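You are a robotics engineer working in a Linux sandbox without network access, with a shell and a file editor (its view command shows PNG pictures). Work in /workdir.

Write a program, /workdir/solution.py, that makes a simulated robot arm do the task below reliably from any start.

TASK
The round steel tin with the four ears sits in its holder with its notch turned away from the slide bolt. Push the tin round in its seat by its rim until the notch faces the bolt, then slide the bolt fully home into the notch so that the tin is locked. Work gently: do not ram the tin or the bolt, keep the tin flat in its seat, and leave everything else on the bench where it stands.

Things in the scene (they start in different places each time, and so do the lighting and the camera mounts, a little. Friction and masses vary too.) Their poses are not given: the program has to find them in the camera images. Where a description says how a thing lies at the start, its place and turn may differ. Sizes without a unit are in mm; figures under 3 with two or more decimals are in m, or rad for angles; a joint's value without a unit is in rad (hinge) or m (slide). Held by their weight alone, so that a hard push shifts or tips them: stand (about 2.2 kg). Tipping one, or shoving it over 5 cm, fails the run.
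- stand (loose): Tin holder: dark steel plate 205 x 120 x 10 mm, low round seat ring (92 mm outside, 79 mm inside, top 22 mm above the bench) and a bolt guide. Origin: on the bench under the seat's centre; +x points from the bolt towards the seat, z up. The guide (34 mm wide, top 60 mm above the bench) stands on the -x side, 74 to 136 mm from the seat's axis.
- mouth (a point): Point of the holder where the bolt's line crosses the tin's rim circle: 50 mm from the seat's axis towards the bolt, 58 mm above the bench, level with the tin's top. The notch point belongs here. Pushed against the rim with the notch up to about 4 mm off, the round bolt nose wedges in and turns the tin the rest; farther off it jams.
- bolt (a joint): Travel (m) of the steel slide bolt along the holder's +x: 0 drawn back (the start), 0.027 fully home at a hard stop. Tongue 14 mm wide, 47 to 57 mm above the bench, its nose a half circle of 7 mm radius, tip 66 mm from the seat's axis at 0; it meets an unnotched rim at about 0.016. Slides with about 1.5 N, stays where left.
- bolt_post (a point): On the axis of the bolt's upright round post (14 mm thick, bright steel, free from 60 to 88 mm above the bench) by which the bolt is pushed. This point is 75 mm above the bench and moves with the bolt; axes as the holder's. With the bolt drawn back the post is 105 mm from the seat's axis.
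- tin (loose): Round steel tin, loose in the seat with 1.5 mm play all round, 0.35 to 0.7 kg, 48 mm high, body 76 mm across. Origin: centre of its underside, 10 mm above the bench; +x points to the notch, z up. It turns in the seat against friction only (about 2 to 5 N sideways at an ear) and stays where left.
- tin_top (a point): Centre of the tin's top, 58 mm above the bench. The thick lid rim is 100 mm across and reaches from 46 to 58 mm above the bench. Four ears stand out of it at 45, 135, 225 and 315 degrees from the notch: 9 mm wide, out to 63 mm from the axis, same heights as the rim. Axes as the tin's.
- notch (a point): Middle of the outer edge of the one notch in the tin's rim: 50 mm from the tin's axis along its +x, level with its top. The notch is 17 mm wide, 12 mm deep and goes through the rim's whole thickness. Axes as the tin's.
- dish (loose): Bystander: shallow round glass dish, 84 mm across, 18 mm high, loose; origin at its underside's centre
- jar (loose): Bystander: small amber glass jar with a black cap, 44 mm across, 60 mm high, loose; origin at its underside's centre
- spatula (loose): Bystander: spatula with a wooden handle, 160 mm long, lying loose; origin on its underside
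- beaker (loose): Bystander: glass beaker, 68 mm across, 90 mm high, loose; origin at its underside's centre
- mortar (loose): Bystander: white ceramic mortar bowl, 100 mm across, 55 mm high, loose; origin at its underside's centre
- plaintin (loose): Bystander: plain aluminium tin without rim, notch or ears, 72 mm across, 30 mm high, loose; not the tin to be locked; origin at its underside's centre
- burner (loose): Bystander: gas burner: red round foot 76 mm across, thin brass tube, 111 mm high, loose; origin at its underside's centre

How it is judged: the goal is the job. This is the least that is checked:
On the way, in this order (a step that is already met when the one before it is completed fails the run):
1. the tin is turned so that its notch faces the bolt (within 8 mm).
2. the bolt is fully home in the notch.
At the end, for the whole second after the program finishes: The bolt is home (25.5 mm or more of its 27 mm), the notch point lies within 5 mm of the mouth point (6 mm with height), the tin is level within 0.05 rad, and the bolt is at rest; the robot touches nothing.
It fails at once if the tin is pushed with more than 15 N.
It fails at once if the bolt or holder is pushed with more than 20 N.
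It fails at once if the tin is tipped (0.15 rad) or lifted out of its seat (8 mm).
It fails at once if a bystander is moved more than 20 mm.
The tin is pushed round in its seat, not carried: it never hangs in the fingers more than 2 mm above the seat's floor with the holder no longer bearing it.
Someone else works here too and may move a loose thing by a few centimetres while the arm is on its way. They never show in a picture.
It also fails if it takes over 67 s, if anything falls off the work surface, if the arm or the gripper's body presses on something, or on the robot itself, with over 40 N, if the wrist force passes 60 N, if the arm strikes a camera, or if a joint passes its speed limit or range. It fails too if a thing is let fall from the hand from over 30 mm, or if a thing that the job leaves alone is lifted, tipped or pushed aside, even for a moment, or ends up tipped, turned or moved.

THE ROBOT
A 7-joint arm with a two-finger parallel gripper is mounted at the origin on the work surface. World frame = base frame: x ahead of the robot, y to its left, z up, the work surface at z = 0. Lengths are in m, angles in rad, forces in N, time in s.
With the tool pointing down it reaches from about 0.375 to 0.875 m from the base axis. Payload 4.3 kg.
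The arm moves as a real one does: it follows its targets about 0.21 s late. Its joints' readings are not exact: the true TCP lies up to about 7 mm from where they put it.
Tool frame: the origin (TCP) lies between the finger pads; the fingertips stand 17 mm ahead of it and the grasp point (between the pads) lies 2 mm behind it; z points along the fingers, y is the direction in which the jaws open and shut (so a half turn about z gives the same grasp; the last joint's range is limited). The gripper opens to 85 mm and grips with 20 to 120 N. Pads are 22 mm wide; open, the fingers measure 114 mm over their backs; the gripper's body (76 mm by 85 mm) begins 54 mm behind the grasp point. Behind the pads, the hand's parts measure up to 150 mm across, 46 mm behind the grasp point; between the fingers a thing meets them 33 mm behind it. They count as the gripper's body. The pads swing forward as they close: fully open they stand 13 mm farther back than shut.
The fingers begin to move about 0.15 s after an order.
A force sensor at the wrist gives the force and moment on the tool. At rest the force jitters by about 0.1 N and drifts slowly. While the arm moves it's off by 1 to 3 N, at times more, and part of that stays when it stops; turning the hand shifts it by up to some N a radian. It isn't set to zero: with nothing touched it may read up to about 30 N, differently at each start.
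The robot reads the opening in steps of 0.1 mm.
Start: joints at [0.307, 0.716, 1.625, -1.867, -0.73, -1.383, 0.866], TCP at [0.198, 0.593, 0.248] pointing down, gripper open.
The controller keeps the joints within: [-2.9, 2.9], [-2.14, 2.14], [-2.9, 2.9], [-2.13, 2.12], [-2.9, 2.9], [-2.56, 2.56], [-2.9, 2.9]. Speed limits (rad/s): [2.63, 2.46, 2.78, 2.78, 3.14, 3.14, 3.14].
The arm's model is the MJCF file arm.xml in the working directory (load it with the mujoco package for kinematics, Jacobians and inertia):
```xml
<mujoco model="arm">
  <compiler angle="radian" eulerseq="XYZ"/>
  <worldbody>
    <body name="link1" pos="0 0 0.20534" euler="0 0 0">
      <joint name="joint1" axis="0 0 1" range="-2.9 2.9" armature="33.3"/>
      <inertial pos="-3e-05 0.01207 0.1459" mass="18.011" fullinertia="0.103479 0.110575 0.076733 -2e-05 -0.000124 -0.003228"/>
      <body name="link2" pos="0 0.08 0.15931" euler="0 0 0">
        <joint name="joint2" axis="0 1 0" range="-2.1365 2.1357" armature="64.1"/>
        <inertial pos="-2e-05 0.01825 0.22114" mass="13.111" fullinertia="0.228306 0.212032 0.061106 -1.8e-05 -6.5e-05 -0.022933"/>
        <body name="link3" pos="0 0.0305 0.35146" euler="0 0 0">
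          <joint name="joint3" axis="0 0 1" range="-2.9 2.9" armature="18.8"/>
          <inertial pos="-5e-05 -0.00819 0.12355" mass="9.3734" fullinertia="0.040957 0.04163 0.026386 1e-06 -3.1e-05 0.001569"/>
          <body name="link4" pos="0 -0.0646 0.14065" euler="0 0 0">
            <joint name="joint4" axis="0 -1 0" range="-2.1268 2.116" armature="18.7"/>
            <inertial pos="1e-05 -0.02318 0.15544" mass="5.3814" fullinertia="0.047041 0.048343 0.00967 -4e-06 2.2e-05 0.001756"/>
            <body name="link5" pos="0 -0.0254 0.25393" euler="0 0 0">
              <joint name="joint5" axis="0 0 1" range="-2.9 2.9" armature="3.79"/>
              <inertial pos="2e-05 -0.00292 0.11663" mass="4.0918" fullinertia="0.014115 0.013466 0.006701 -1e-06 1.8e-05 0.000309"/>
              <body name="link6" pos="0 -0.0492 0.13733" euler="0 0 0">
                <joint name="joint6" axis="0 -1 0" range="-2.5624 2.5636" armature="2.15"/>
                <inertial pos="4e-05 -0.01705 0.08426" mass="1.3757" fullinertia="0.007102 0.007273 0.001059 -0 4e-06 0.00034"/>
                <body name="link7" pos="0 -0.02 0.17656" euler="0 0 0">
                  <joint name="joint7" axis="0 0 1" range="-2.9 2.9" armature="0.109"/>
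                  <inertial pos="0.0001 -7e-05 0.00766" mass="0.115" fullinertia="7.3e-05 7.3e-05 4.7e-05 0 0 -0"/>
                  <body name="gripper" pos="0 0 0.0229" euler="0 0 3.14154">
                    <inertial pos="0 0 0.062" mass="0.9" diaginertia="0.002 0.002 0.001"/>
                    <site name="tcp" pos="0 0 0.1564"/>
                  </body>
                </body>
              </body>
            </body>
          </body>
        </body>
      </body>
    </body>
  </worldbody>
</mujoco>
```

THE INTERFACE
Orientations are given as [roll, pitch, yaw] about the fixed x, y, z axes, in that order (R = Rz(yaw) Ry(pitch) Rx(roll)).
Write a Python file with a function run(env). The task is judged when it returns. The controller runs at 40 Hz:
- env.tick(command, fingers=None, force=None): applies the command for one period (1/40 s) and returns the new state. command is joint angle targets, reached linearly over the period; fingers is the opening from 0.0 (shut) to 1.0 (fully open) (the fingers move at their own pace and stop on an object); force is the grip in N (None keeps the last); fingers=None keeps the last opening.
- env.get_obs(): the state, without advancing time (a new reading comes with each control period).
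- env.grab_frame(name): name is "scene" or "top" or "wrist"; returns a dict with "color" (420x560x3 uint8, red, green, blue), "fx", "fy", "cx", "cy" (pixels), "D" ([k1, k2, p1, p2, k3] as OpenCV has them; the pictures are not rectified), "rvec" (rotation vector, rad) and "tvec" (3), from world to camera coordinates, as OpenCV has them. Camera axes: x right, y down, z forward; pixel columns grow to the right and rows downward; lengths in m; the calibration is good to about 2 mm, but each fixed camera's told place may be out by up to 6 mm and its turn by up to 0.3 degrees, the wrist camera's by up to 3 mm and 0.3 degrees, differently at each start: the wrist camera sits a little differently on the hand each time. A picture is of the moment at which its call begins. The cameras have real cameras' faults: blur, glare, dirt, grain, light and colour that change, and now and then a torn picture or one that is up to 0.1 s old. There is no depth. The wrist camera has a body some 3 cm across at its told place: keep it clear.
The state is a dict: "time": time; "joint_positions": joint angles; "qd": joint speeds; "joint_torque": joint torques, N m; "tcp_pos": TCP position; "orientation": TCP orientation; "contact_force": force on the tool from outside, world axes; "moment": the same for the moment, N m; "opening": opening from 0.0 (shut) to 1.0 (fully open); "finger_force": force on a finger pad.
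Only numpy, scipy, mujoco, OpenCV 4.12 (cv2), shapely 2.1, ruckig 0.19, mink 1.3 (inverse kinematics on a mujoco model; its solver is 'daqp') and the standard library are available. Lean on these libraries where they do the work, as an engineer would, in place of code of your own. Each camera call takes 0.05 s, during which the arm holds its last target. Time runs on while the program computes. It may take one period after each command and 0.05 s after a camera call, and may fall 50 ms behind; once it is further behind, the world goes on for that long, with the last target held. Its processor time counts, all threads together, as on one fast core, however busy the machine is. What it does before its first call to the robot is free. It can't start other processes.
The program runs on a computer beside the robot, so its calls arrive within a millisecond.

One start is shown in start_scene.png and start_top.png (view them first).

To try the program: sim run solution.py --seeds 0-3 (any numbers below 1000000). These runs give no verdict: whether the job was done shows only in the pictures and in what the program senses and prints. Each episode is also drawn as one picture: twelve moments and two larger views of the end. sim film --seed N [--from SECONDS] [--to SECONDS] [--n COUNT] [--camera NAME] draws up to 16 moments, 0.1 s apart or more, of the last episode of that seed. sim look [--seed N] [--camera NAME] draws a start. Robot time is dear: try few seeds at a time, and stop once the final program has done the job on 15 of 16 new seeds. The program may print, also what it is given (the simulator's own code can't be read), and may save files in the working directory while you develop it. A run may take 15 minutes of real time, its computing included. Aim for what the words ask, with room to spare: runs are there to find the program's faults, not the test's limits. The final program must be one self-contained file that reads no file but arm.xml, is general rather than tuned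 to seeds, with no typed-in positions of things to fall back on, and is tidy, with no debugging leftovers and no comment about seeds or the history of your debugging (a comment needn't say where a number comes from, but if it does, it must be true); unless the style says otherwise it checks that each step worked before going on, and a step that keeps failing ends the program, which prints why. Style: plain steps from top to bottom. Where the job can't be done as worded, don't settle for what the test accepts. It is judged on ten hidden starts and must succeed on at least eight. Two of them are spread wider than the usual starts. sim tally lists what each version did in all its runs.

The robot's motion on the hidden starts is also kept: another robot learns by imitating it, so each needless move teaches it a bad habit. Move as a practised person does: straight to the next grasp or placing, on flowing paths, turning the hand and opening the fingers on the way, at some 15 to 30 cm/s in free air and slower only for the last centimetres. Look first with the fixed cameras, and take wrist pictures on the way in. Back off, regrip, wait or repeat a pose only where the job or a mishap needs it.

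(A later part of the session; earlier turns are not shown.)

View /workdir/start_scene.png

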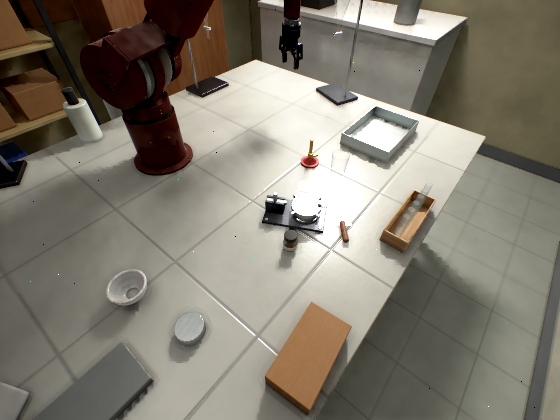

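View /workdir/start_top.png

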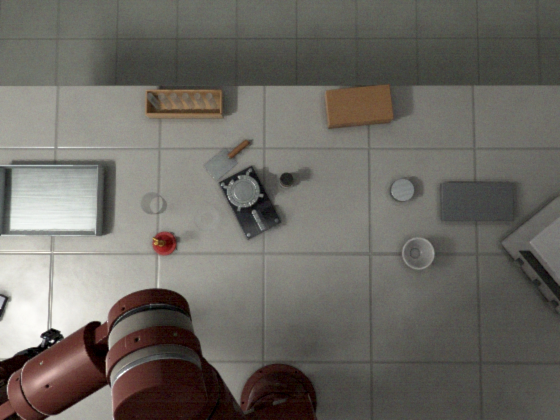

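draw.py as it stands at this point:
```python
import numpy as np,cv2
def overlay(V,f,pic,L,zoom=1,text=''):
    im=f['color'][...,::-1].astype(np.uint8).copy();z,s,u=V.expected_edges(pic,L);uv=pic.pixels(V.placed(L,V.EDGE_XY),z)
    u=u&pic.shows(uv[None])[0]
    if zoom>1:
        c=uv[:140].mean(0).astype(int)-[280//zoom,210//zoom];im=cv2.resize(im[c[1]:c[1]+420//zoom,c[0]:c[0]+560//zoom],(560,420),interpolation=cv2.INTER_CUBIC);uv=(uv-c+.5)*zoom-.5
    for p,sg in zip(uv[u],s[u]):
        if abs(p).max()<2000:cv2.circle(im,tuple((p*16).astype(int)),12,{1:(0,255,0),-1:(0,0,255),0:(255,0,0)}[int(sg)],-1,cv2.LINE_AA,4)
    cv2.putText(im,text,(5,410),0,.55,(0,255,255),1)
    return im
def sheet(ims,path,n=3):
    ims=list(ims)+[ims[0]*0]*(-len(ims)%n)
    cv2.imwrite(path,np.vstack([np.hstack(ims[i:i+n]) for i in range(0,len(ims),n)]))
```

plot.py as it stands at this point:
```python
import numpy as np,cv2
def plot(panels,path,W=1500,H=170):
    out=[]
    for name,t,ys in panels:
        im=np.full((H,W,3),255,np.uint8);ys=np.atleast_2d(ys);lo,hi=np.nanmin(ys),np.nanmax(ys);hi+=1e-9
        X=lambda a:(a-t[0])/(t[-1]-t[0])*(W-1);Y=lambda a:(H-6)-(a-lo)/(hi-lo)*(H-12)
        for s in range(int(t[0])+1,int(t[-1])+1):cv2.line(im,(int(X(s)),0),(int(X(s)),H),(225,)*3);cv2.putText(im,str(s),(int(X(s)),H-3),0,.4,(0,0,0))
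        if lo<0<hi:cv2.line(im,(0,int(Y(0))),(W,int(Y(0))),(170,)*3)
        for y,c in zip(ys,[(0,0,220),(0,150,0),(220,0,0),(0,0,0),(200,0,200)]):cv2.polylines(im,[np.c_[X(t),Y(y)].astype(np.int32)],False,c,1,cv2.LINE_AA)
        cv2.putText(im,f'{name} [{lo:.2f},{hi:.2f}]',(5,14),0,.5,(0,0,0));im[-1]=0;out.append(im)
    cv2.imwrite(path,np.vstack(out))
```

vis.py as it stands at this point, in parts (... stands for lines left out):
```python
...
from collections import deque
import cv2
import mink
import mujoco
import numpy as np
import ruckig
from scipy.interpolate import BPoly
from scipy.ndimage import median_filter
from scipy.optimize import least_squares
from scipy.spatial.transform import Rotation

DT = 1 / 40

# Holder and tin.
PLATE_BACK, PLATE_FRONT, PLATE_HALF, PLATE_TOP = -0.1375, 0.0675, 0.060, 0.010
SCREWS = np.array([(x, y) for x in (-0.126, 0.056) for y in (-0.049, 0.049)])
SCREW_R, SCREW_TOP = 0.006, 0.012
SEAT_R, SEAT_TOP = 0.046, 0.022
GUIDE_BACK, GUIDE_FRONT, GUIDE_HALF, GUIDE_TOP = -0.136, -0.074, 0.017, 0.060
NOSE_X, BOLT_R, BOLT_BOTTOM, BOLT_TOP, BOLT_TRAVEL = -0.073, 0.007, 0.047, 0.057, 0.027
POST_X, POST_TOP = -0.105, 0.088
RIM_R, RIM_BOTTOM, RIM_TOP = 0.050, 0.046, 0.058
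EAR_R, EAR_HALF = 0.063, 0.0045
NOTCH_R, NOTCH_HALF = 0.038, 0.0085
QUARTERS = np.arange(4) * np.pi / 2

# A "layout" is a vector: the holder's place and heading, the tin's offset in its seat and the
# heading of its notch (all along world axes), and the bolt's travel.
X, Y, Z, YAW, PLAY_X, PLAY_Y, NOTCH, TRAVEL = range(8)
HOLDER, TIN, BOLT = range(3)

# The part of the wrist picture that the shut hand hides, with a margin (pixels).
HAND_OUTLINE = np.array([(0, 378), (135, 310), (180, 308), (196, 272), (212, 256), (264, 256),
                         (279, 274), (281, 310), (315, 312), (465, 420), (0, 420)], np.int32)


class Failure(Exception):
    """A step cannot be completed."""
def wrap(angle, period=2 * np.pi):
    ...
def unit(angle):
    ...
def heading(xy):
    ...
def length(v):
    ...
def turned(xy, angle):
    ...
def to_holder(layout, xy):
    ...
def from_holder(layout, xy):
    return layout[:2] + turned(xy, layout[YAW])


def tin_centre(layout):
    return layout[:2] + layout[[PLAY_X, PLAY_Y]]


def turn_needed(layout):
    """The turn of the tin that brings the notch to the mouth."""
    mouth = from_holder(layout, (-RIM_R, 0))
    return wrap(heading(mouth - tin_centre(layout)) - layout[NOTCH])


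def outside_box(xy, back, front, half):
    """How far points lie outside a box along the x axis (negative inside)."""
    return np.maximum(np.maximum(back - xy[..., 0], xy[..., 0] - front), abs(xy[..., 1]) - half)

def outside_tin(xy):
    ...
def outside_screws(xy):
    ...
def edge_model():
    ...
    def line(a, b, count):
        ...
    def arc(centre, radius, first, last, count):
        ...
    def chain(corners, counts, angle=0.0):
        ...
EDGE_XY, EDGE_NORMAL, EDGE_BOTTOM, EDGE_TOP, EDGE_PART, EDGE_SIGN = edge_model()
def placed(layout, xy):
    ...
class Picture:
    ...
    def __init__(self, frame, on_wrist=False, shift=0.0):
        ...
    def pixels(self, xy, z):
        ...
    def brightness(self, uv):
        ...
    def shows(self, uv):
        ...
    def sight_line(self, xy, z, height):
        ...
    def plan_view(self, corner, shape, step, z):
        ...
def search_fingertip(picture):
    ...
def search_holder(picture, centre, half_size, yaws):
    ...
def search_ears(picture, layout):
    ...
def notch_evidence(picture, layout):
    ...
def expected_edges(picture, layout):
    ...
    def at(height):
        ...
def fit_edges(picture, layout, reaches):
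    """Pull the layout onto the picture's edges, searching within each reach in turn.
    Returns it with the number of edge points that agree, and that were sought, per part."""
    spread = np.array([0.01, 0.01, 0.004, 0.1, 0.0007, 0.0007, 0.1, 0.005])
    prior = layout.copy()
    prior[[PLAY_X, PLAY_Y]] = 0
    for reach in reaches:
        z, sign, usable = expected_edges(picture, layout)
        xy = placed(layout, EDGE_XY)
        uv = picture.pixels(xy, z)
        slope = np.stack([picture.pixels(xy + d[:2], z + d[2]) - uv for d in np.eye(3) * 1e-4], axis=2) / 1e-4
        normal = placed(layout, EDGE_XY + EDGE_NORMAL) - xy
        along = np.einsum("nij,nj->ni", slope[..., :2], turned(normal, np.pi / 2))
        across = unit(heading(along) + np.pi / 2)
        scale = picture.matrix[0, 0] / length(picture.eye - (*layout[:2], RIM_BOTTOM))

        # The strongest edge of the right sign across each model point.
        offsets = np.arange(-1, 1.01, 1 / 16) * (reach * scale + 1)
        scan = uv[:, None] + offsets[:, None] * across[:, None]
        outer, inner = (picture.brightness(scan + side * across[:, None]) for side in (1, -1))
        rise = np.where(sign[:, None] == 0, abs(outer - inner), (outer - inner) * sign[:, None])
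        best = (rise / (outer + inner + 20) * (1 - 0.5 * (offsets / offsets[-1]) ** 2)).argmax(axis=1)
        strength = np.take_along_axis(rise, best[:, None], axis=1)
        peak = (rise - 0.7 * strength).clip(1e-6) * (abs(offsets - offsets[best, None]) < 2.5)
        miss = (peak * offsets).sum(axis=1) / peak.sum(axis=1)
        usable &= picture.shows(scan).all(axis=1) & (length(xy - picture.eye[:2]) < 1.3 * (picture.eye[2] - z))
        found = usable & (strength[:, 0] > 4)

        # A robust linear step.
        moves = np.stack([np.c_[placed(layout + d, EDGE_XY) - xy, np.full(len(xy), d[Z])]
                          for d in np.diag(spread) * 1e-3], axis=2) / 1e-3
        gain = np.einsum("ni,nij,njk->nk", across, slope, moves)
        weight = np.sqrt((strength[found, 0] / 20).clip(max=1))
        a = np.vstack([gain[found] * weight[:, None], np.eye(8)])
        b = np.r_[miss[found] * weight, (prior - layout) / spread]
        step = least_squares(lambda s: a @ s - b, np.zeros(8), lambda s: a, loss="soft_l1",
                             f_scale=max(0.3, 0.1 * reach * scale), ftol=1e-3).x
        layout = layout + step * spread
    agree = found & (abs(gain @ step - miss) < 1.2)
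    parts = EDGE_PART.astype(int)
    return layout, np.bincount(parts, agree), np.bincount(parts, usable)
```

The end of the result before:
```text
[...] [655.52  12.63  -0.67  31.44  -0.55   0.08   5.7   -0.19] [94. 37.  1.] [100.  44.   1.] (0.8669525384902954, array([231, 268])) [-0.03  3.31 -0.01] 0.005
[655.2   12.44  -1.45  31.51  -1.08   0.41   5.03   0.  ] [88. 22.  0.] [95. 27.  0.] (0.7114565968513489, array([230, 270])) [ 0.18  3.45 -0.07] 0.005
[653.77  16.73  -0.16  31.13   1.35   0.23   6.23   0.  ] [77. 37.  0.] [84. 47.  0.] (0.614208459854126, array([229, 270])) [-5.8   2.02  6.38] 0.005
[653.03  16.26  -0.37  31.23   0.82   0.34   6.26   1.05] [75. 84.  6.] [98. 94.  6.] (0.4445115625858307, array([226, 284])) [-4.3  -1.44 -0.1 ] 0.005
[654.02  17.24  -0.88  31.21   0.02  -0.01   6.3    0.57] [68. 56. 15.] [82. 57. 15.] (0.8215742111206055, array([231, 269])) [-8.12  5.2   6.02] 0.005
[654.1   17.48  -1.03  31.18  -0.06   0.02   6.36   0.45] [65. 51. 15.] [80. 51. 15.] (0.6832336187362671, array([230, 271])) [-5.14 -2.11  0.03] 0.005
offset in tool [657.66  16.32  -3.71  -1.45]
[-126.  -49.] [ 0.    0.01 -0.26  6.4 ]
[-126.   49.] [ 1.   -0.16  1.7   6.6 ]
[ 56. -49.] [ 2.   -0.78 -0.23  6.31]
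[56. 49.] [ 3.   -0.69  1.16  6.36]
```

```bash
cd /workdir; python - <<'E'
s=open('vis.py').read()
s=s.replace("(-0.126, 0.056)","(-0.126, 0.0555)").replace("(-0.049, 0.049)","(-0.050, 0.050)")
a=s.index("        # A robust linear step.");b=s.index("    parts = EDGE_PART.astype")
s=s[:a]+'''        # A robust linear step.  Its extra unknown is how far blur spreads bright over dark.
        moves = np.stack([np.c_[placed(layout + d, EDGE_XY) - xy, np.full(len(xy), d[Z])]
                          for d in np.diag(spread) * 1e-3], axis=2) / 1e-3
        bloom = np.sign(np.take_along_axis(inner - outer, best[:, None], axis=1))
        gain = np.c_[np.einsum("ni,nij,njk->nk", across, slope, moves), bloom]
        pull = np.r_[(prior - layout) / spread, 0]
        trust = found * (strength[:, 0] / 20).clip(max=1)
        step = np.zeros(9)
        for tolerance in np.geomspace(reach * scale, max(0.7, 0.15 * reach * scale), 6):
            weighted = gain.T * trust / (1 + ((gain @ step - miss) / tolerance) ** 2)
            step = np.linalg.solve(weighted @ gain + np.eye(9), weighted @ miss + pull)
        layout = layout + step[:8] * spread
    agree = found & (abs(gain @ step - miss) < 1.2)
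    fit_edges.bloom = step[8]
'''+s[b:]
s=s.replace("from scipy.optimize import least_squares\n","")
open('vis.py','w').write(s)
E
cat > t2.py <<'E'
import pickle,glob,time,vis as V
from vis import *
from draw import *
np.set_printoptions(precision=2,suppress=True,linewidth=170)
S=np.array([1e3,1e3,1e3,57.3,1e3,1e3,57.3,1e3])
for mode in 'tr':
  print(mode)
  for k,p in enumerate(sorted(glob.glob('data/p_*'))):
    d=pickle.load(open(p,'rb'));f=dict(d['top'][0]);f['color']=np.median([g['color'] for g in d['top']],0)
    pic=Picture(f);L=np.zeros(8);L[[X,Y,YAW]]=search_holder(pic,np.array([.6,0]),(.3,.5),np.radians(np.arange(-180,180,6)))
    L,a,u=fit_edges(pic,L,(.01,.005));L[NOTCH]=search_ears(pic,L);ev=notch_evidence(pic,L);L[NOTCH]+=QUARTERS[ev.argmax()];L,a,u=fit_edges(pic,L,(.004,))
    e=search_fingertip(Picture(d['wrist'][0],True))[1]-[236.4,260.]
    for i,f in enumerate(d['wrist']):
        f=dict(f);sh=0
        if mode=='t':sh=-np.r_[e/338.7*.158,0]
        else:f['cx']+=e[0];f['cy']+=e[1]
        pic=Picture(f,True,sh);L[TRAVEL]=0
        L,a,u=fit_edges(pic,L,(.012,.005));L,a,u=fit_edges(pic,L,(.003,.0015))
        if i in(1,2,5,6,7,8,9,10):print(L*S,a,u,round(fit_edges.bloom,2))
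    print()
E
OMP_NUM_THREADS=1 python t2.py
```

```text
t
[566.1  -38.64  -2.03 -33.02   0.4    0.94  29.98  -0.39] [96. 90.  9.] [105. 104.   9.] -0.03
[565.14 -39.52  -1.45 -32.72   0.28   0.76  30.11   0.  ] [88. 92.  0.] [104. 104.   0.] 0.51
[562.17 -40.78  -2.91 -32.7    0.17   1.5   30.18  -7.34] [80. 47.  1.] [101.  64.   3.] 0.62
[562.08 -40.71  -2.55 -32.67   0.23   1.59  29.63   0.  ] [59. 25.  0.] [86. 36.  0.] 1.09
[561.63 -40.9   -0.57 -32.68   0.58  -0.27  29.95   0.  ] [65. 31.  0.] [72. 47.  0.] -0.26
[562.48 -40.11   0.56 -32.44   0.44  -0.2   30.19   0.44] [68. 66.  6.] [ 87. 101.   6.] 0.39
[565.02 -40.13  -0.63 -32.82   0.43   0.72  30.4   -1.14] [75. 59. 10.] [83. 60. 13.] 0.8
[564.95 -40.06  -0.97 -32.78   0.46   0.76  30.38  -0.88] [73. 42.  8.] [82. 45. 10.] 0.92

[607.5  -24.85  -0.7    5.97   0.25   0.5  272.31  -0.52] [74. 58.  1.] [77. 88.  1.] 0.25
[606.57 -26.77  -2.35   5.84   0.28   0.98 272.59   0.  ] [101.  51.   0.] [106.  69.   0.] 0.11
[604.75 -27.49  -1.97   5.94   0.03   0.74 272.19   0.82] [80. 58.  3.] [90. 62.  3.] 0.6
[604.56 -27.17  -1.82   5.91  -0.86   0.48 271.31  -1.19] [67. 24.  1.] [73. 32.  1.] 0.88
[606.51 -28.27  -4.14   5.59   0.89   0.78 269.13   0.  ] [70. 36.  0.] [81. 44.  0.] 2.42
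[604.94 -26.14  -2.74   6.08  -0.56  -0.1  272.24   0.1 ] [83. 70.  4.] [96. 93.  6.] 0.69
[605.54 -26.04  -3.44   5.84   0.14   0.09 272.8   -0.46] [76. 53.  5.] [81. 60. 15.] 0.07
[605.7  -25.89  -3.35   5.82   0.06   0.27 272.85  -0.11] [69. 48.  2.] [77. 53. 12.] -0.02

[609.59  22.94  -3.24 -28.26   0.55   0.69 209.56  -0.82] [99. 74.  9.] [104.  96.   9.] 0.1
[609.15  21.77  -3.12 -27.86  -0.17   1.43 209.63   0.  ] [91. 89.  0.] [103.  98.   0.] 0.4
[609.81  19.3   -2.06 -27.9   -1.17   2.49 209.83  -1.64] [69. 54.  1.] [104.  59.   2.] 0.54
[610.57  18.65  -0.55 -27.99  -0.74   2.04 210.66   0.  ] [66. 33.  0.] [95. 38.  0.] 1.21
[607.19  22.64  -2.36 -28.35  -0.76   0.24 209.57   0.  ] [61. 36.  0.] [73. 47.  0.] -0.83
[607.24  23.05  -3.1  -27.68  -0.25  -0.1  209.59  -0.68] [75. 85.  5.] [ 91. 103.   6.] 0.26
[608.2   22.57  -2.96 -27.89   0.42   0.45 209.49  -0.97] [73. 57. 12.] [82. 61. 15.] 0.58
[608.14  22.93  -3.35 -27.87   0.45   0.31 209.53  -0.68] [75. 44.  5.] [82. 48. 12.] 0.55

[659.33  20.96   3.44  31.14   0.94   0.39   6.97   0.  ] [67. 43.  0.] [75. 45.  0.] 0.84
[658.41  18.89   3.18  31.16   1.66   0.08   6.87   0.  ] [62. 30.  0.] [77. 36.  0.] 0.75
[658.89  15.21  -2.16  31.48  -0.71  -0.09   5.67  -0.25] [92. 38.  1.] [100.  45.   1.] -0.09
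[658.75  15.16  -2.59  31.49  -0.84   0.56   5.1    0.  ] [89. 25.  0.] [95. 28.  0.] 0.14
[657.1   14.11  -1.63  31.11   1.22   0.26   6.26   0.  ] [73. 39.  0.] [84. 48.  0.] -0.05
[657.43  14.46  -1.71  31.25   0.38   0.63   6.15   0.6 ] [81. 86.  6.] [98. 96.  6.] 0.53
[657.6   16.25  -4.8   31.15  -0.23   0.37   7.54   1.67] [73. 48. 15.] [82. 60. 15.] -0.53
[658.52  17.07  -2.35  31.17  -0.14   0.05   6.34   0.28] [69. 51. 14.] [80. 51. 15.] 0.1

r
[568.94 -36.58  -3.66 -33.25  -0.35   0.13  30.08  -0.18] [88. 86.  5.] [108. 105.   9.] -0.01
[567.97 -37.94  -3.05 -32.89  -0.79   0.19  29.96  -1.44] [86. 85.  1.] [104. 105.   1.] 0.53
[565.1  -39.53  -4.37 -32.86  -0.81   1.28  29.95  -5.51] [76. 46.  1.] [100.  63.   3.] 0.66
[563.56 -39.71  -3.98 -32.88  -0.67   1.88  28.97   0.  ] [60. 26.  0.] [85. 42.  0.] 0.96
[561.68 -42.27   0.81 -32.47   0.03  -0.06  30.35   0.  ] [64. 30.  0.] [72. 45.  0.] -0.35
[564.02 -41.12  -1.07 -32.41  -0.1    0.42  29.88   0.44] [67. 60.  4.] [87. 89.  6.] 0.31
[567.39 -41.19  -1.46 -32.89  -1.18   1.52  30.48  -2.87] [76. 60. 13.] [84. 60. 15.] 0.85
[566.58 -40.9   -1.21 -32.85  -1.09   1.44  30.24  -2.76] [72. 40. 10.] [83. 45. 12.] 1.04

[608.97 -22.82  -1.35   5.96   0.04   0.03 272.33  -0.48] [72. 55.  1.] [77. 88.  1.] 0.26
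[607.94 -25.19  -3.55   5.75  -0.11   0.43 272.63   0.  ] [100.  56.   0.] [105.  72.   0.] 0.12
[605.92 -26.17  -2.95   5.87  -0.56   0.25 272.22  -0.64] [80. 61.  3.] [91. 62.  3.] 0.61
[605.39 -26.5   -2.06   5.92  -1.21   0.31 271.37  -1.26] [64. 29.  1.] [74. 32.  1.] 0.97
[607.06 -29.55  -2.66   5.68   0.82   0.56 269.2    0.  ] [70. 34.  0.] [79. 43.  0.] 2.62
[606.03 -26.41  -3.57   6.2   -1.05   0.3  272.33   0.23] [80. 69.  3.] [95. 93.  6.] 0.63
[607.12 -25.99  -4.05   5.83  -0.84   0.03 272.77  -1.44] [77. 58.  4.] [81. 60. 15.] 0.09
[606.76 -25.85  -3.71   5.81  -0.94   0.19 272.83  -1.27] [70. 47.  3.] [77. 53. 13.] 0.03

[612.13  24.66  -5.01 -28.46  -0.19  -0.07 209.44  -0.56] [98. 75.  6.] [107.  98.   9.] 0.06
[611.76  23.29  -4.66 -28.02  -1.16   0.77 209.63   0.  ] [90. 90.  0.] [103.  98.   0.] 0.45
[612.26  20.29  -3.42 -28.16  -2.27   2.42 209.62  -0.85] [68. 53.  1.] [103.  57.   2.] 0.47
[612.03  19.16  -1.22 -28.26  -1.92   1.87 210.6    0.  ] [62. 33.  0.] [94. 37.  0.] 1.22
[607.8   21.6   -2.83 -28.16  -0.93   0.96 209.25   0.  ] [61. 41.  0.] [73. 46.  0.] -1.02
[608.77  22.03  -4.69 -27.61  -0.78   0.85 209.72  -0.96] [80. 82.  3.] [ 91. 104.   6.] 0.26
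[610.39  21.7   -3.88 -27.92  -1.02   1.16 209.6   -2.37] [74. 55. 13.] [82. 61. 15.] 0.6
[609.69  22.32  -3.95 -27.91  -0.99   0.86 209.48  -2.35] [75. 42. 11.] [82. 48. 15.] 0.55

[662.97  22.97   1.52  31.4    0.41  -0.06   6.81   0.  ] [66. 45.  0.] [75. 46.  0.] 0.67
[661.14  20.79   2.    31.34   1.19  -0.2    6.77   0.  ] [62. 31.  0.] [77. 37.  0.] 0.66
[661.36  17.13  -2.67  31.48  -1.18  -0.42   5.74  -0.12] [85. 39.  1.] [100.  45.   1.] 0.06
[660.23  16.36  -3.06  31.52  -1.43   0.24   5.13   0.  ] [82. 21.  0.] [94. 29.  0.] 0.24
[658.1   12.85  -1.95  31.47   0.93   0.91   6.38   0.  ] [73. 36.  0.] [83. 49.  0.] -0.25
[659.08  13.44  -2.56  31.67  -0.42   1.44   6.28   1.5 ] [79. 90.  3.] [98. 97.  6.] 0.44
[659.41  16.33  -5.6   31.5   -1.2    0.23   7.66   0.93] [68. 46. 12.] [81. 59. 15.] -0.61
[659.55  17.36  -2.43  31.51  -1.21  -0.13   6.41  -0.65] [64. 47. 10.] [80. 51. 15.] 0.17
```

```bash
cd /workdir; python - <<'E'
s=open('vis.py').read()
s=s.replace("    fit_edges.bloom = step[8]\n","").replace("bloom = np.sign(","bloom = 0.2 * np.sign(")
s=s.replace('''def turn_needed(layout):
    """The turn of the tin that brings the notch to the mouth."""
    mouth = from_holder(layout, (-RIM_R, 0))
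    return wrap(heading(mouth - tin_centre(layout)) - layout[NOTCH])
''','''def turn_needed(layout, near=0.0):
    """The turn of the tin that brings the notch to the mouth (the one closest to `near`)."""
    mouth = from_holder(layout, (-RIM_R, 0))
    return near + wrap(heading(mouth - tin_centre(layout)) - layout[NOTCH] - near)
''')
s=s.replace('''# The part of the wrist picture''','''# The shut fingers, and the TCP's places while they work.
TIP_AHEAD, PAD_HALF, BACK_HALF = 0.017, 0.011, 0.0145
CRUISE_Z = 0.145 + TIP_AHEAD                # clears the tallest bystander
HOVER_Z = RIM_TOP + 0.014 + TIP_AHEAD
EAR_Z = RIM_BOTTOM - 0.002 + TIP_AHEAD
POST_Z = GUIDE_TOP + 0.011 + TIP_AHEAD
EAR_OUT, EAR_BEHIND = 0.0635, EAR_HALF + BACK_HALF    # along and across the ear being pushed
ENTRY_OUT, ENTRY_BEHIND = 0.003, 0.14       # room to rim (m) and ear (rad) on the way down
POST_TOUCH = POST_X - BOLT_R - PAD_HALF

# The part of the wrist picture''')
s+='''

def measure(picture, guess, reaches=(0.006, 0.003, 0.0015)):
    """The fitted layout and its quality: the lesser share of the holder's and the tin's edges found."""
    layout, agree, sought = fit_edges(picture, guess, reaches)
    return layout, (agree / sought.clip(50))[[HOLDER, TIN]].min()


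def measure_afresh(picture, guess, half_size, half_turn):
    """As `measure`, for a holder and a tin that may stand well away from the guess."""
    layout = guess.copy()
    layout[[X, Y, YAW]] = search_holder(picture, guess[:2], half_size,
                                        guess[YAW] + np.arange(-half_turn, half_turn + 0.01, 0.1))
    layout, _ = measure(picture, layout, (0.012, 0.006))
    layout[NOTCH] = search_ears(picture, layout)
    return measure(picture, layout, (0.004, 0.002))


class Tracker:
    """The layout, kept up to date with the wrist camera."""

    def __init__(self, layout, notch_votes):
        self.layout, self.notch_votes = layout, notch_votes
        self.recent = deque(maxlen=3)
        self.camera_shifts = []
        self.misses = 0

    def calibrate(self, frame, state):
        """Note how far the camera stands from its told place, from where it sees the fingertip."""
        picture = Picture(frame, on_wrist=True)
        score, pixel = search_fingertip(picture)
        tip = state["tcp_pos"] + Rotation.from_euler("xyz", state["orientation"]).apply((PAD_HALF, 0, TIP_AHEAD))
        depth = (picture.rotation.apply(tip) + picture.tvec)[2]
        shift = (picture.pixels(tip[:2], tip[2]) - pixel) * depth / frame["fx"]
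        self.camera_shifts = sorted(self.camera_shifts + [(score, *shift, 0)])[-3:]

    def update(self, frame, guess=None):
        """Measure the layout in a wrist frame; returns the picture if that worked."""
        picture = Picture(frame, on_wrist=True, shift=np.median(self.camera_shifts, axis=0)[1:])
        guess = self.layout if guess is None else guess
        layout, quality = measure(picture, guess)
        if quality < 0.6:
            layout, quality = max((layout, quality), measure_afresh(picture, guess, (0.08, 0.08), 0.5),
                                  key=lambda result: result[1])
        if quality < 0.45 or abs(layout[Z]) > 0.02 or length(layout[[PLAY_X, PLAY_Y]]) > 0.005:
            self.misses += 1
            return None
        self.misses = 0
        self.recent.append(layout)
        self.layout = layout.copy()
        self.layout[:NOTCH] = np.median(self.recent, axis=0)[:NOTCH]    # outvotes a late or torn picture
        return picture

    def vote_on_notch(self, picture):
        """Move the notch to the gap between the ears for which all pictures so far speak most."""
        votes = self.notch_votes + notch_evidence(picture, self.recent[-1])
        self.layout[NOTCH] += QUARTERS[votes.argmax()]
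        self.notch_votes = np.roll(votes, -votes.argmax())

    def sure(self):
        """Whether the last pictures agree and the notch stands out."""
        if self.misses > 1 or len(self.recent) < 3:
            return False
        last = self.recent[-1]
        return (length(tin_centre(last) - tin_centre(self.layout)) < 0.003
                and abs(last[NOTCH] - np.median(self.recent, axis=0)[NOTCH]) < 0.06
                and self.notch_votes[0] - self.notch_votes[1:].max() > 0.3)


# ---------------------------------------------------------------- moving

class Glide:
    """Coordinates that each move smoothly towards a goal that may change on the way."""

    def __init__(self, position, acceleration):
        count = len(position)
        self.position = np.array(position)
        self.planner, self.output = ruckig.Ruckig(count, DT), ruckig.OutputParameter(count)
        self.input = ruckig.InputParameter(count)
        self.input.synchronization = ruckig.Synchronization.No
        self.input.current_position = self.position
        self.input.max_acceleration = acceleration
        self.input.max_jerk = np.multiply(acceleration, 8)

    def step(self, goal, speed):
        self.input.target_position, self.input.max_velocity = goal, speed
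        self.planner.update(self.input, self.output)
        self.output.pass_to_input(self.input)
        self.position = np.array(self.output.new_position)
        return self.position


class Arm:
    """The arm with shut fingers pointing down.  A pose is (x, y, z, yaw, elbow swing)."""

    LAGS, LAG_WEIGHTS = np.linspace(0.12, 0.30, 5), np.array([1, 2, 3, 2, 1]) / 9

    def __init__(self, env):
        model = mujoco.MjModel.from_xml_path("arm.xml")
        self.configuration = mink.Configuration(model)
        self.hand_task = mink.FrameTask("tcp", "site", position_cost=1, orientation_cost=1)
        self.elbow_task = mink.PostureTask(model, cost=0.1 * np.eye(7)[2])
        self.limits = [mink.ConfigurationLimit(model)]
        self.env, self.state = env, env.get_obs()
        self.configuration.update(self.state["joint_positions"])
        self.pose = np.r_[self.tcp, self.state["orientation"][2], self.configuration.q[2]]
        self.sent = deque([(self.time, *self.tcp)], maxlen=40)
        self.forces = deque([self.state["contact_force"]], maxlen=8)
        self.drag = np.zeros(3)
        self.last_picture = -np.inf

    @property
    def time(self):
        return self.state["time"]

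    @property
    def tcp(self):
        return self.state["tcp_pos"]

    def force(self, readings=2):
        return np.mean(list(self.forces)[-readings:], axis=0)

    def reachable(self, yaw):
        """The nearest yaw that keeps the last joint well inside its range."""
        middle = self.pose[3] + self.configuration.q[6]
        return np.clip(yaw, middle - 2.75, middle + 2.75)

    def move(self, pose, firm=True):
        """Command a pose for one period.  If firm, make up for what friction holds the arm back."""
        target = pose[:3] + self.drag
        self.hand_task.set_target(mink.SE3.from_rotation_and_translation(
            mink.SO3.from_rpy_radians(np.pi, 0, pose[3]), target))
        self.elbow_task.set_target(np.full(7, pose[4]))
        for _ in range(2):
            self.configuration.integrate_inplace(mink.solve_ik(
                self.configuration, [self.hand_task, self.elbow_task], 1, "daqp", 1e-6, limits=self.limits), 1)
        self.state = self.env.tick(self.configuration.q, fingers=0.0, force=40)
        self.pose = np.array(pose)
        self.forces.append(self.state["contact_force"])
        self.sent.extend([(self.time - 0.999 * DT, *self.sent[-1][1:]), (self.time, *target)])
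        if firm:
            times, *places = np.transpose(self.sent)
            due = [np.interp(self.time - self.LAGS, times, p) @ self.LAG_WEIGHTS for p in places]
            self.drag += 0.15 * (np.clip(due - self.tcp, -0.004, 0.004) - self.drag)

    def picture_due(self, interval):
        return self.time - self.last_picture > interval and self.state["opening"] < 0.005

    def move_and_look(self, next_pose):
        """Take a wrist frame on the move.  The call holds the target for two periods, so the
        path runs one period ahead before it and catches up after it."""
        next_pose()
        self.move(next_pose())
        self.last_picture = self.time
        frame = self.env.grab_frame("wrist")
        next_pose()
        return frame


def ear_bearing(layout, way):
    """Heading from the ear that follows the notch, turning `way` (+1 or -1), to the tin's centre."""
    bearing = layout[NOTCH] - way * np.pi / 4 + np.pi
    near = layout[YAW] - way * 0.75 * np.pi
    return near + wrap(bearing - near)


def behind_ear(centre, bearing, way, out):
    """Place of the TCP with a finger's back against an ear of the given bearing."""
    return centre + turned((-out, way * EAR_BEHIND), bearing)


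def holder_pose(place, local, elbow):
    """The pose for (x, y, z, yaw) given relative to the holder's (x, y, z, yaw)."""
    return np.r_[from_holder(place, local[:2]), place[2:4] + local[2:4], elbow]


HOLDER_SPEED, HOLDER_ACCELERATION = (0.01, 0.01, 0.005, 0.05), (0.1, 0.1, 0.1, 0.5)


# ---------------------------------------------------------------- the steps

def find_tin(env):
    """Find holder, ears and notch in the top camera, anywhere in reach ahead of the robot."""
    for _ in range(4):
        frames = [env.grab_frame("top") for _ in range(3)]
        picture = Picture({**frames[0], "color": np.median([f["color"] for f in frames], axis=0)})
        middle_of_reach = np.eye(8)[X] * 0.6
        layout, quality = measure_afresh(picture, middle_of_reach, (0.3, 0.55), np.pi)
        if quality > 0.6:
            votes = 3 * notch_evidence(picture, layout)     # this camera looks straight into the notch
            layout[NOTCH] += QUARTERS[votes.argmax()]
            layout[[Z, TRAVEL]] = 0
            return Tracker(layout, np.roll(votes, -votes.argmax()))
    raise Failure("the top camera does not show the holder with the tin")


def reach_behind_ear(arm, tracker):
    """Fly to the tin, looking on the way, and dip the fingers behind the ear that follows the
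    notch, with the wrist camera over the tin.  Returns the way the tin is to turn."""
    def entry(way):
        bearing = ear_bearing(tracker.layout, way) - way * ENTRY_BEHIND
        return behind_ear(tin_centre(tracker.layout), bearing, way, EAR_OUT + ENTRY_OUT), bearing

    way = np.sign(turn_needed(tracker.layout))
    xy, yaw = entry(way)
    twist = yaw - heading(xy)
    elbow = np.sign(twist) * np.clip(2 * (abs(twist) - 2.6), 0, 0.9)    # helps the wrist to turn far
    far = abs(np.r_[xy, CRUISE_Z, yaw, elbow] - arm.pose)
    cruise = far / max(length(far[:3]) / 0.28, 0.7) * (1, 1, 1, 1.15, 1.15)
    cruise = cruise.clip((0.1, 0.1, 0.03, 0.8, 0.3), (0.3, 0.3, 0.2, 2.0, 1.2))

    glide = Glide(arm.pose, (0.6, 0.6, 0.5, 4, 2))
    deadline, rest = arm.time + 10, arm.force(8)
    while True:
        way = np.sign(turn_needed(tracker.layout, near=0.3 * way))
        xy, yaw = entry(way)
        floor, yaw, off = tracker.layout[Z], arm.reachable(yaw), length(xy - arm.pose[:2])
        height = arm.pose[2] - floor
        lined_up = tracker.sure() and off < 0.004 and abs(yaw - arm.pose[3]) < 0.15
        goal = np.r_[xy, floor + (EAR_Z if lined_up else HOVER_Z if off < 0.06 else CRUISE_Z), yaw, elbow]
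        speed = cruise.copy()
        if off < 0.06 or height < CRUISE_Z - 0.02:
            speed[2] = 0.12 if height > HOVER_Z + 0.012 else 0.045
        if off > 0.008 and height < HOVER_Z - 0.006:
            raise Failure("the tin moved while the fingers went down")
        if arm.tcp[2] - floor > HOVER_Z:
            rest = arm.force(8)
        elif length(arm.force() - rest) > 5:
            raise Failure("the fingers met something on the way down")
        if lined_up and height < EAR_Z + 0.001:
            return way
        if arm.time > deadline:
            raise Failure("the wrist camera gives no steady view of the tin and its notch")

        if arm.picture_due(0.21) and (off < 0.2 or len(tracker.camera_shifts) < 3):
            frame = arm.move_and_look(lambda: glide.step(goal, speed))
            tracker.calibrate(frame, arm.state)
            if off < 0.2 and (picture := tracker.update(frame)):
                tracker.vote_on_notch(picture)
        else:
            arm.move(glide.step(goal, speed))


def push_tin_round(arm, tracker, way):
    """Sweep the ear round the tin's axis until the wrist camera sees the notch at the mouth."""
    def hand_bearing(xy):
        inward = tin_centre(tracker.layout) - xy
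        return heading(inward) + way * np.arcsin(EAR_BEHIND / length(inward))

    def next_pose():
        *centre, z, out, bearing = glide.step(goal, (0.01, 0.01, 0.004, 0.012, rate))
        return np.r_[behind_ear(centre, bearing, way, out), z, arm.reachable(bearing), arm.pose[4]]

    first = ear_bearing(tracker.layout, way)
    start, out = first - way * ENTRY_BEHIND, EAR_OUT + ENTRY_OUT
    glide = Glide((*(arm.pose[:2] - behind_ear(0, start, way, out)), arm.pose[2], out, start),
                  (0.1, 0.1, 0.1, 0.2, 2.0))
    leads = deque([0.0], maxlen=3)      # how far the ear is seen ahead of where the hand should put it
    level, deadline, rest = arm.pose[2], arm.time + 12, arm.force(8)
    while True:
        layout, lead = tracker.layout, np.median(leads)
        last = ear_bearing(layout, way) + turn_needed(layout, near=way) - lead
        goal = (*tin_centre(layout), level, EAR_OUT, last)
        done, left = way * (glide.position[4] - first), way * (last - glide.position[4])
        rate = min(0.35 if done < 0.03 else 0.9, max(0.15, 2.5 * left))
        if length(arm.force() - rest) > 11:
            raise Failure("the tin resists turning")
        if tracker.misses > 6 or arm.time > deadline:
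            raise Failure("the notch was not seen to reach the bolt")

        if not arm.picture_due(0.21):
            arm.move(next_pose())
            continue
        frame = arm.move_and_look(next_pose)
        guess = layout.copy()
        guess[NOTCH] += way * max(0, way * wrap(hand_bearing(arm.tcp[:2]) + lead - ear_bearing(layout, way)))
        if tracker.update(frame, guess):
            if way * turn_needed(tracker.layout, near=way) < 0.02:
                return
            seen_lead = wrap(ear_bearing(tracker.layout, way) - hand_bearing(arm.tcp[:2]))
            if way * seen_lead < -0.3:
                raise Failure("the fingers slipped past the ear")
            if way * seen_lead < 0.06:
                leads.append(seen_lead)


def go_behind_post(arm, tracker, way):
    """Leave the ear sideways, curve round the post and check the notch from behind the bolt."""
    def next_pose():
        place = glide.step((*tracker.layout[:4], 1), (*HOLDER_SPEED, 0.85))
        return holder_pose(place, curve(place[4]), arm.pose[4])

    x, y = to_holder(tracker.layout, arm.pose[:2])
    z, yaw = arm.pose[2:4] - tracker.layout[2:4]
    end = POST_TOUCH + max(tracker.layout[TRAVEL], 0) - 0.007
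    curve = BPoly(np.array([(x, y, z, yaw),
                            (x + 0.004, y + way * 0.012, z + 0.004, yaw),
                            (x + 0.004, y + way * 0.012, POST_Z + 0.025, yaw),
                            (end - 0.010, way * 0.065, POST_Z + 0.005, 0),
                            (end - 0.025, 0, POST_Z, 0),
                            (end, 0, POST_Z, 0)])[:, None], (0, 1))
    glide = Glide((*tracker.layout[:4], 0), (*HOLDER_ACCELERATION, 3))
    while glide.position[4] < 0.995:
        if glide.position[4] > 0.5 and arm.picture_due(0.16):
            tracker.update(arm.move_and_look(next_pose))
        else:
            arm.move(next_pose())
    miss = RIM_R * abs(np.median([turn_needed(layout) for layout in tracker.recent]))
    if miss > 0.003:
        raise Failure(f"the notch stopped {1000 * miss:.1f} mm from the bolt's line")


def slide_bolt(arm, tracker):
    """Push the post along the holder, ever more slowly, until the bolt is felt on its stop."""
    def hand_travel():
        return to_holder(tracker.layout, arm.tcp[:2])[0] - POST_TOUCH

    def next_pose():
        place = glide.step((*tracker.layout[:4], 2 * BOLT_TRAVEL), (*HOLDER_SPEED, speed))
        return holder_pose(place, np.array([POST_TOUCH + place[4], 0, POST_Z, 0]), arm.pose[4])

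    start = to_holder(tracker.layout, arm.pose[:2])[0]
    glide = Glide((*(arm.pose[:2] - start * unit(arm.pose[3])), arm.pose[2] - POST_Z, arm.pose[3],
                   start - POST_TOUCH), (*HOLDER_ACCELERATION, 0.2))
    leads = deque([0.0], maxlen=5)      # how far the bolt is seen ahead of where the hand should put it
    rest = arm.force(8)
    while True:
        lead = np.median(leads)
        travel, left = hand_travel() + lead, BOLT_TRAVEL - lead - glide.position[4]
        speed = np.clip(2.5 * left, 0.004, 0.025)
        if travel < -0.002:
            rest = arm.force(8)
        if (rest - arm.force()) [:2] @ unit(arm.pose[3]) > 4.5:
            break
        if left < -0.008:
            raise Failure("the bolt's stop was not felt")

        if travel < 0.018 and arm.picture_due(0.16):
            frame = arm.move_and_look(next_pose)
            guess = tracker.layout.copy()
            guess[TRAVEL] = max(guess[TRAVEL], hand_travel() + lead)
            if tracker.update(frame, guess) and hand_travel() > 0.001:
                leads.append(np.clip(tracker.layout[TRAVEL] - hand_travel(), -0.004, 0.004))
        else:
            arm.move(next_pose(), firm=travel < 0.018)
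    tracker.layout[TRAVEL] = min(travel, BOLT_TRAVEL)
    if travel < BOLT_TRAVEL - 0.002:
        raise Failure(f"the bolt stuck after {1000 * travel:.1f} mm")


def withdraw(arm, tracker):
    """Back the fingers off whatever they touch and rise above the post, looking on the way."""
    glide = Glide(arm.pose, (0.6, 0.6, 0.5, 4, 2))
    start, top = arm.pose, max(arm.pose[2], POST_TOP + 0.025 + TIP_AHEAD)
    goal, speed = np.r_[start[:2] - 0.018 * unit(start[3]), start[2:]], (0.06, 0.06, 0.15, 1, 1)
    tracker.recent.clear()
    while arm.tcp[2] < top - 0.005:
        if length(arm.pose[:2] - start[:2]) > 0.002:
            goal[2] = top
        if length(arm.tcp - start[:3]) > 0.004 and arm.picture_due(0.11):
            tracker.update(arm.move_and_look(lambda: glide.step(goal, speed)))
        else:
            arm.move(glide.step(goal, speed), firm=False)


def check_locked(tracker):
    """The pictures taken after letting go must show the bolt home."""
    if not tracker.recent:
        raise Failure("the bolt could not be seen after the push")
    travel = np.median(tracker.recent, axis=0)[TRAVEL]
    if travel < BOLT_TRAVEL - 0.002:
        raise Failure(f"the bolt is seen at only {1000 * travel:.1f} mm")
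    print(f"Locked: the bolt was felt on its stop and is seen at {1000 * travel:.1f} mm.")


def run(env):
    cv2.setNumThreads(1)
    arm = Arm(env)
    try:
        tracker = find_tin(env)
    except Failure as failure:
        print(f"Giving up: {failure}.")
        return

    for attempt in range(1, 4):
        try:
            way = reach_behind_ear(arm, tracker)
            push_tin_round(arm, tracker, way)
            go_behind_post(arm, tracker, way)
            slide_bolt(arm, tracker)
            withdraw(arm, tracker)
            check_locked(tracker)
            return
        except Failure as failure:
            print(f"Attempt {attempt} failed: {failure}.")
            withdraw(arm, tracker)
            return
'''
open('solution.py','w').write(s)
E
cat > devtail.py <<'E'

_run=run
def run(env):
    import pickle,sys,time,os
    G=globals();D={'ticks':[],'looks':[],'top':[],'marks':[]};last={}
    mv=Arm.move
    def move(self,pose,**k):
        mv(self,pose,**k);D['ticks'].append((np.array(pose),self.drag.copy(),self.state));last['arm']=self
    Arm.move=move
    ms=G['measure']
    def meas(p,*a):
        r=ms(p,*a);last.setdefault('m',[]).append(r);return r
    G['measure']=meas
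    up=Tracker.update
    def update(self,frame,*a,**k):
        last['m']=[];t=time.process_time();prev=self.layout.copy();r=up(self,frame,*a,**k);L,q=max(last['m'],key=lambda r:r[1])
        D['looks'].append(dict(frame=frame,t=last['arm'].time,ok=r is not None,L=L.copy(),q=q,est=self.layout.copy(),guess=a[0] if a else prev,shift=np.median(self.camera_shifts,axis=0),votes=self.notch_votes.copy(),cpu=time.process_time()-t,step=D['marks'][-1][0],tcp=last['arm'].tcp));return r
    Tracker.update=update
    class Env:
        def __getattr__(s,n):return getattr(env,n)
        def grab_frame(s,n):
            f=env.grab_frame(n)
            if n=='top':D['top'].append(f)
            return f
    for n in ['reach_behind_ear','push_tin_round','go_behind_post','slide_bolt','withdraw','return_behind_post','draw_bolt_back']:
        if n not in G:continue
        def w(*a,_f=G[n],_n=n):
            D['marks'].append((_n,a[0].time,a[1].layout.copy(),a[1].notch_votes.copy()));return _f(*a)
        G[n]=w
    try:_run(Env())
    finally:
        k=int(abs(D['top'][0]['tvec']).sum()*1e7)%100000
        pickle.dump(D,open(f'data/r_{k}.pkl','wb'))
        if D['marks']:
            L=D['marks'][0][2]
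            print('key',k,'xy',L[:2].round(3),'yaw',round(L[3]*57.3),'turn',round(turn_needed(L)*57.3),'votes',D['marks'][0][3].round(2),'miss',sum(not l['ok'] for l in D['looks']),'/',len(D['looks']),[(m[0][:5],round(m[1],1)) for m in D['marks']])
E
cat > go.sh <<'E'
cat solution.py devtail.py > dev.py; sim run dev.py --seeds $1 | grep -v drawn
E
cat > show.py <<'E'
import sys,pickle,solution as V
from solution import *
from draw import *
from plot import plot
np.set_printoptions(precision=1,suppress=True,linewidth=190)
S=np.array([1e3,1e3,1e3,57.3,1e3,1e3,57.3,1e3])
D=pickle.load(open(f'data/r_{sys.argv[1]}.pkl','rb'));ims=[]
print('top',D['marks'][0][2]*S,'shift',D['looks'][-1]['shift']*1e3)
for l in D['looks']:
    print(f"{l['t']:.2f} {l['step'][:5]} {l['ok']:d} q{l['q']:.2f}",l['L']*S,f"turn {turn_needed(l['L'])*57.3:.1f} cpu {l['cpu']*1e3:.0f}",'tcp',to_holder(l['L'],l['tcp'][:2])*1e3,f"r {length(l['tcp'][:2]-tin_centre(l['L']))*1e3:.1f}",l['votes'] if l['step'][0]=='r' else '')
    ims.append(overlay(V,l['frame'],Picture(l['frame'],True,l['shift'][1:]),l['L'],text=f"{l['t']:.2f} {l['step']} q{l['q']:.2f}"))
idx=np.linspace(0,len(ims)-1,12).astype(int) if len(sys.argv)<3 else eval(sys.argv[2])
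sheet([ims[i] for i in idx],'m0.png',4)
t=np.array([k[2]['time'] for k in D['ticks']]);P=np.array([k[0] for k in D['ticks']]);T=np.array([k[2]['tcp_pos'] for k in D['ticks']]);F=np.array([k[2]['contact_force'] for k in D['ticks']])
F=F-F[np.searchsorted(t,D['marks'][1][1])-8:][:8].mean(0);w=np.array([k[2]['orientation'][2] for k in D['ticks']])
Pd=np.array([np.interp(t-.21,t,P[:,i]) for i in range(3)])
plot([('force fwd,left,z',t,[(F[:,:2]*unit(w)).sum(1),(F[:,:2]*unit(w+np.pi/2)).sum(1),F[:,2]]),('speed',t,length(np.gradient(T,t,axis=0))*1e3),('z',t,T[:,2]*1e3),('err mm',t,(T.T-Pd)*1e3),('drag',t,np.array([k[1] for k in D['ticks']]).T*1e3),('q 3 5 7',t,np.array([k[2]['joint_positions'][[2,4,6]] for k in D['ticks']]).T)],'m.png')
E
sh go.sh 3
```

```text
seed 3: ran (14.42 s)
  peaks (forces smoothed over 0.04 s; joint_speed as a share of its limit): {'wrist_N': 9.35, 'joint_speed': 0.55}
  printed:
    Locked: the bolt was felt on its stop and is seen at 26.2 mm.
    key 91743 xy [ 0.604 -0.025] yaw 6 turn -86 votes [ 1.14 -0.14  0.02 -0.03] miss 6 / 37 [('reach', 0.0), ('push_', 4.7), ('go_be', 8.1), ('slide', 9.6), ('withd', 12.2)]
1 run
```

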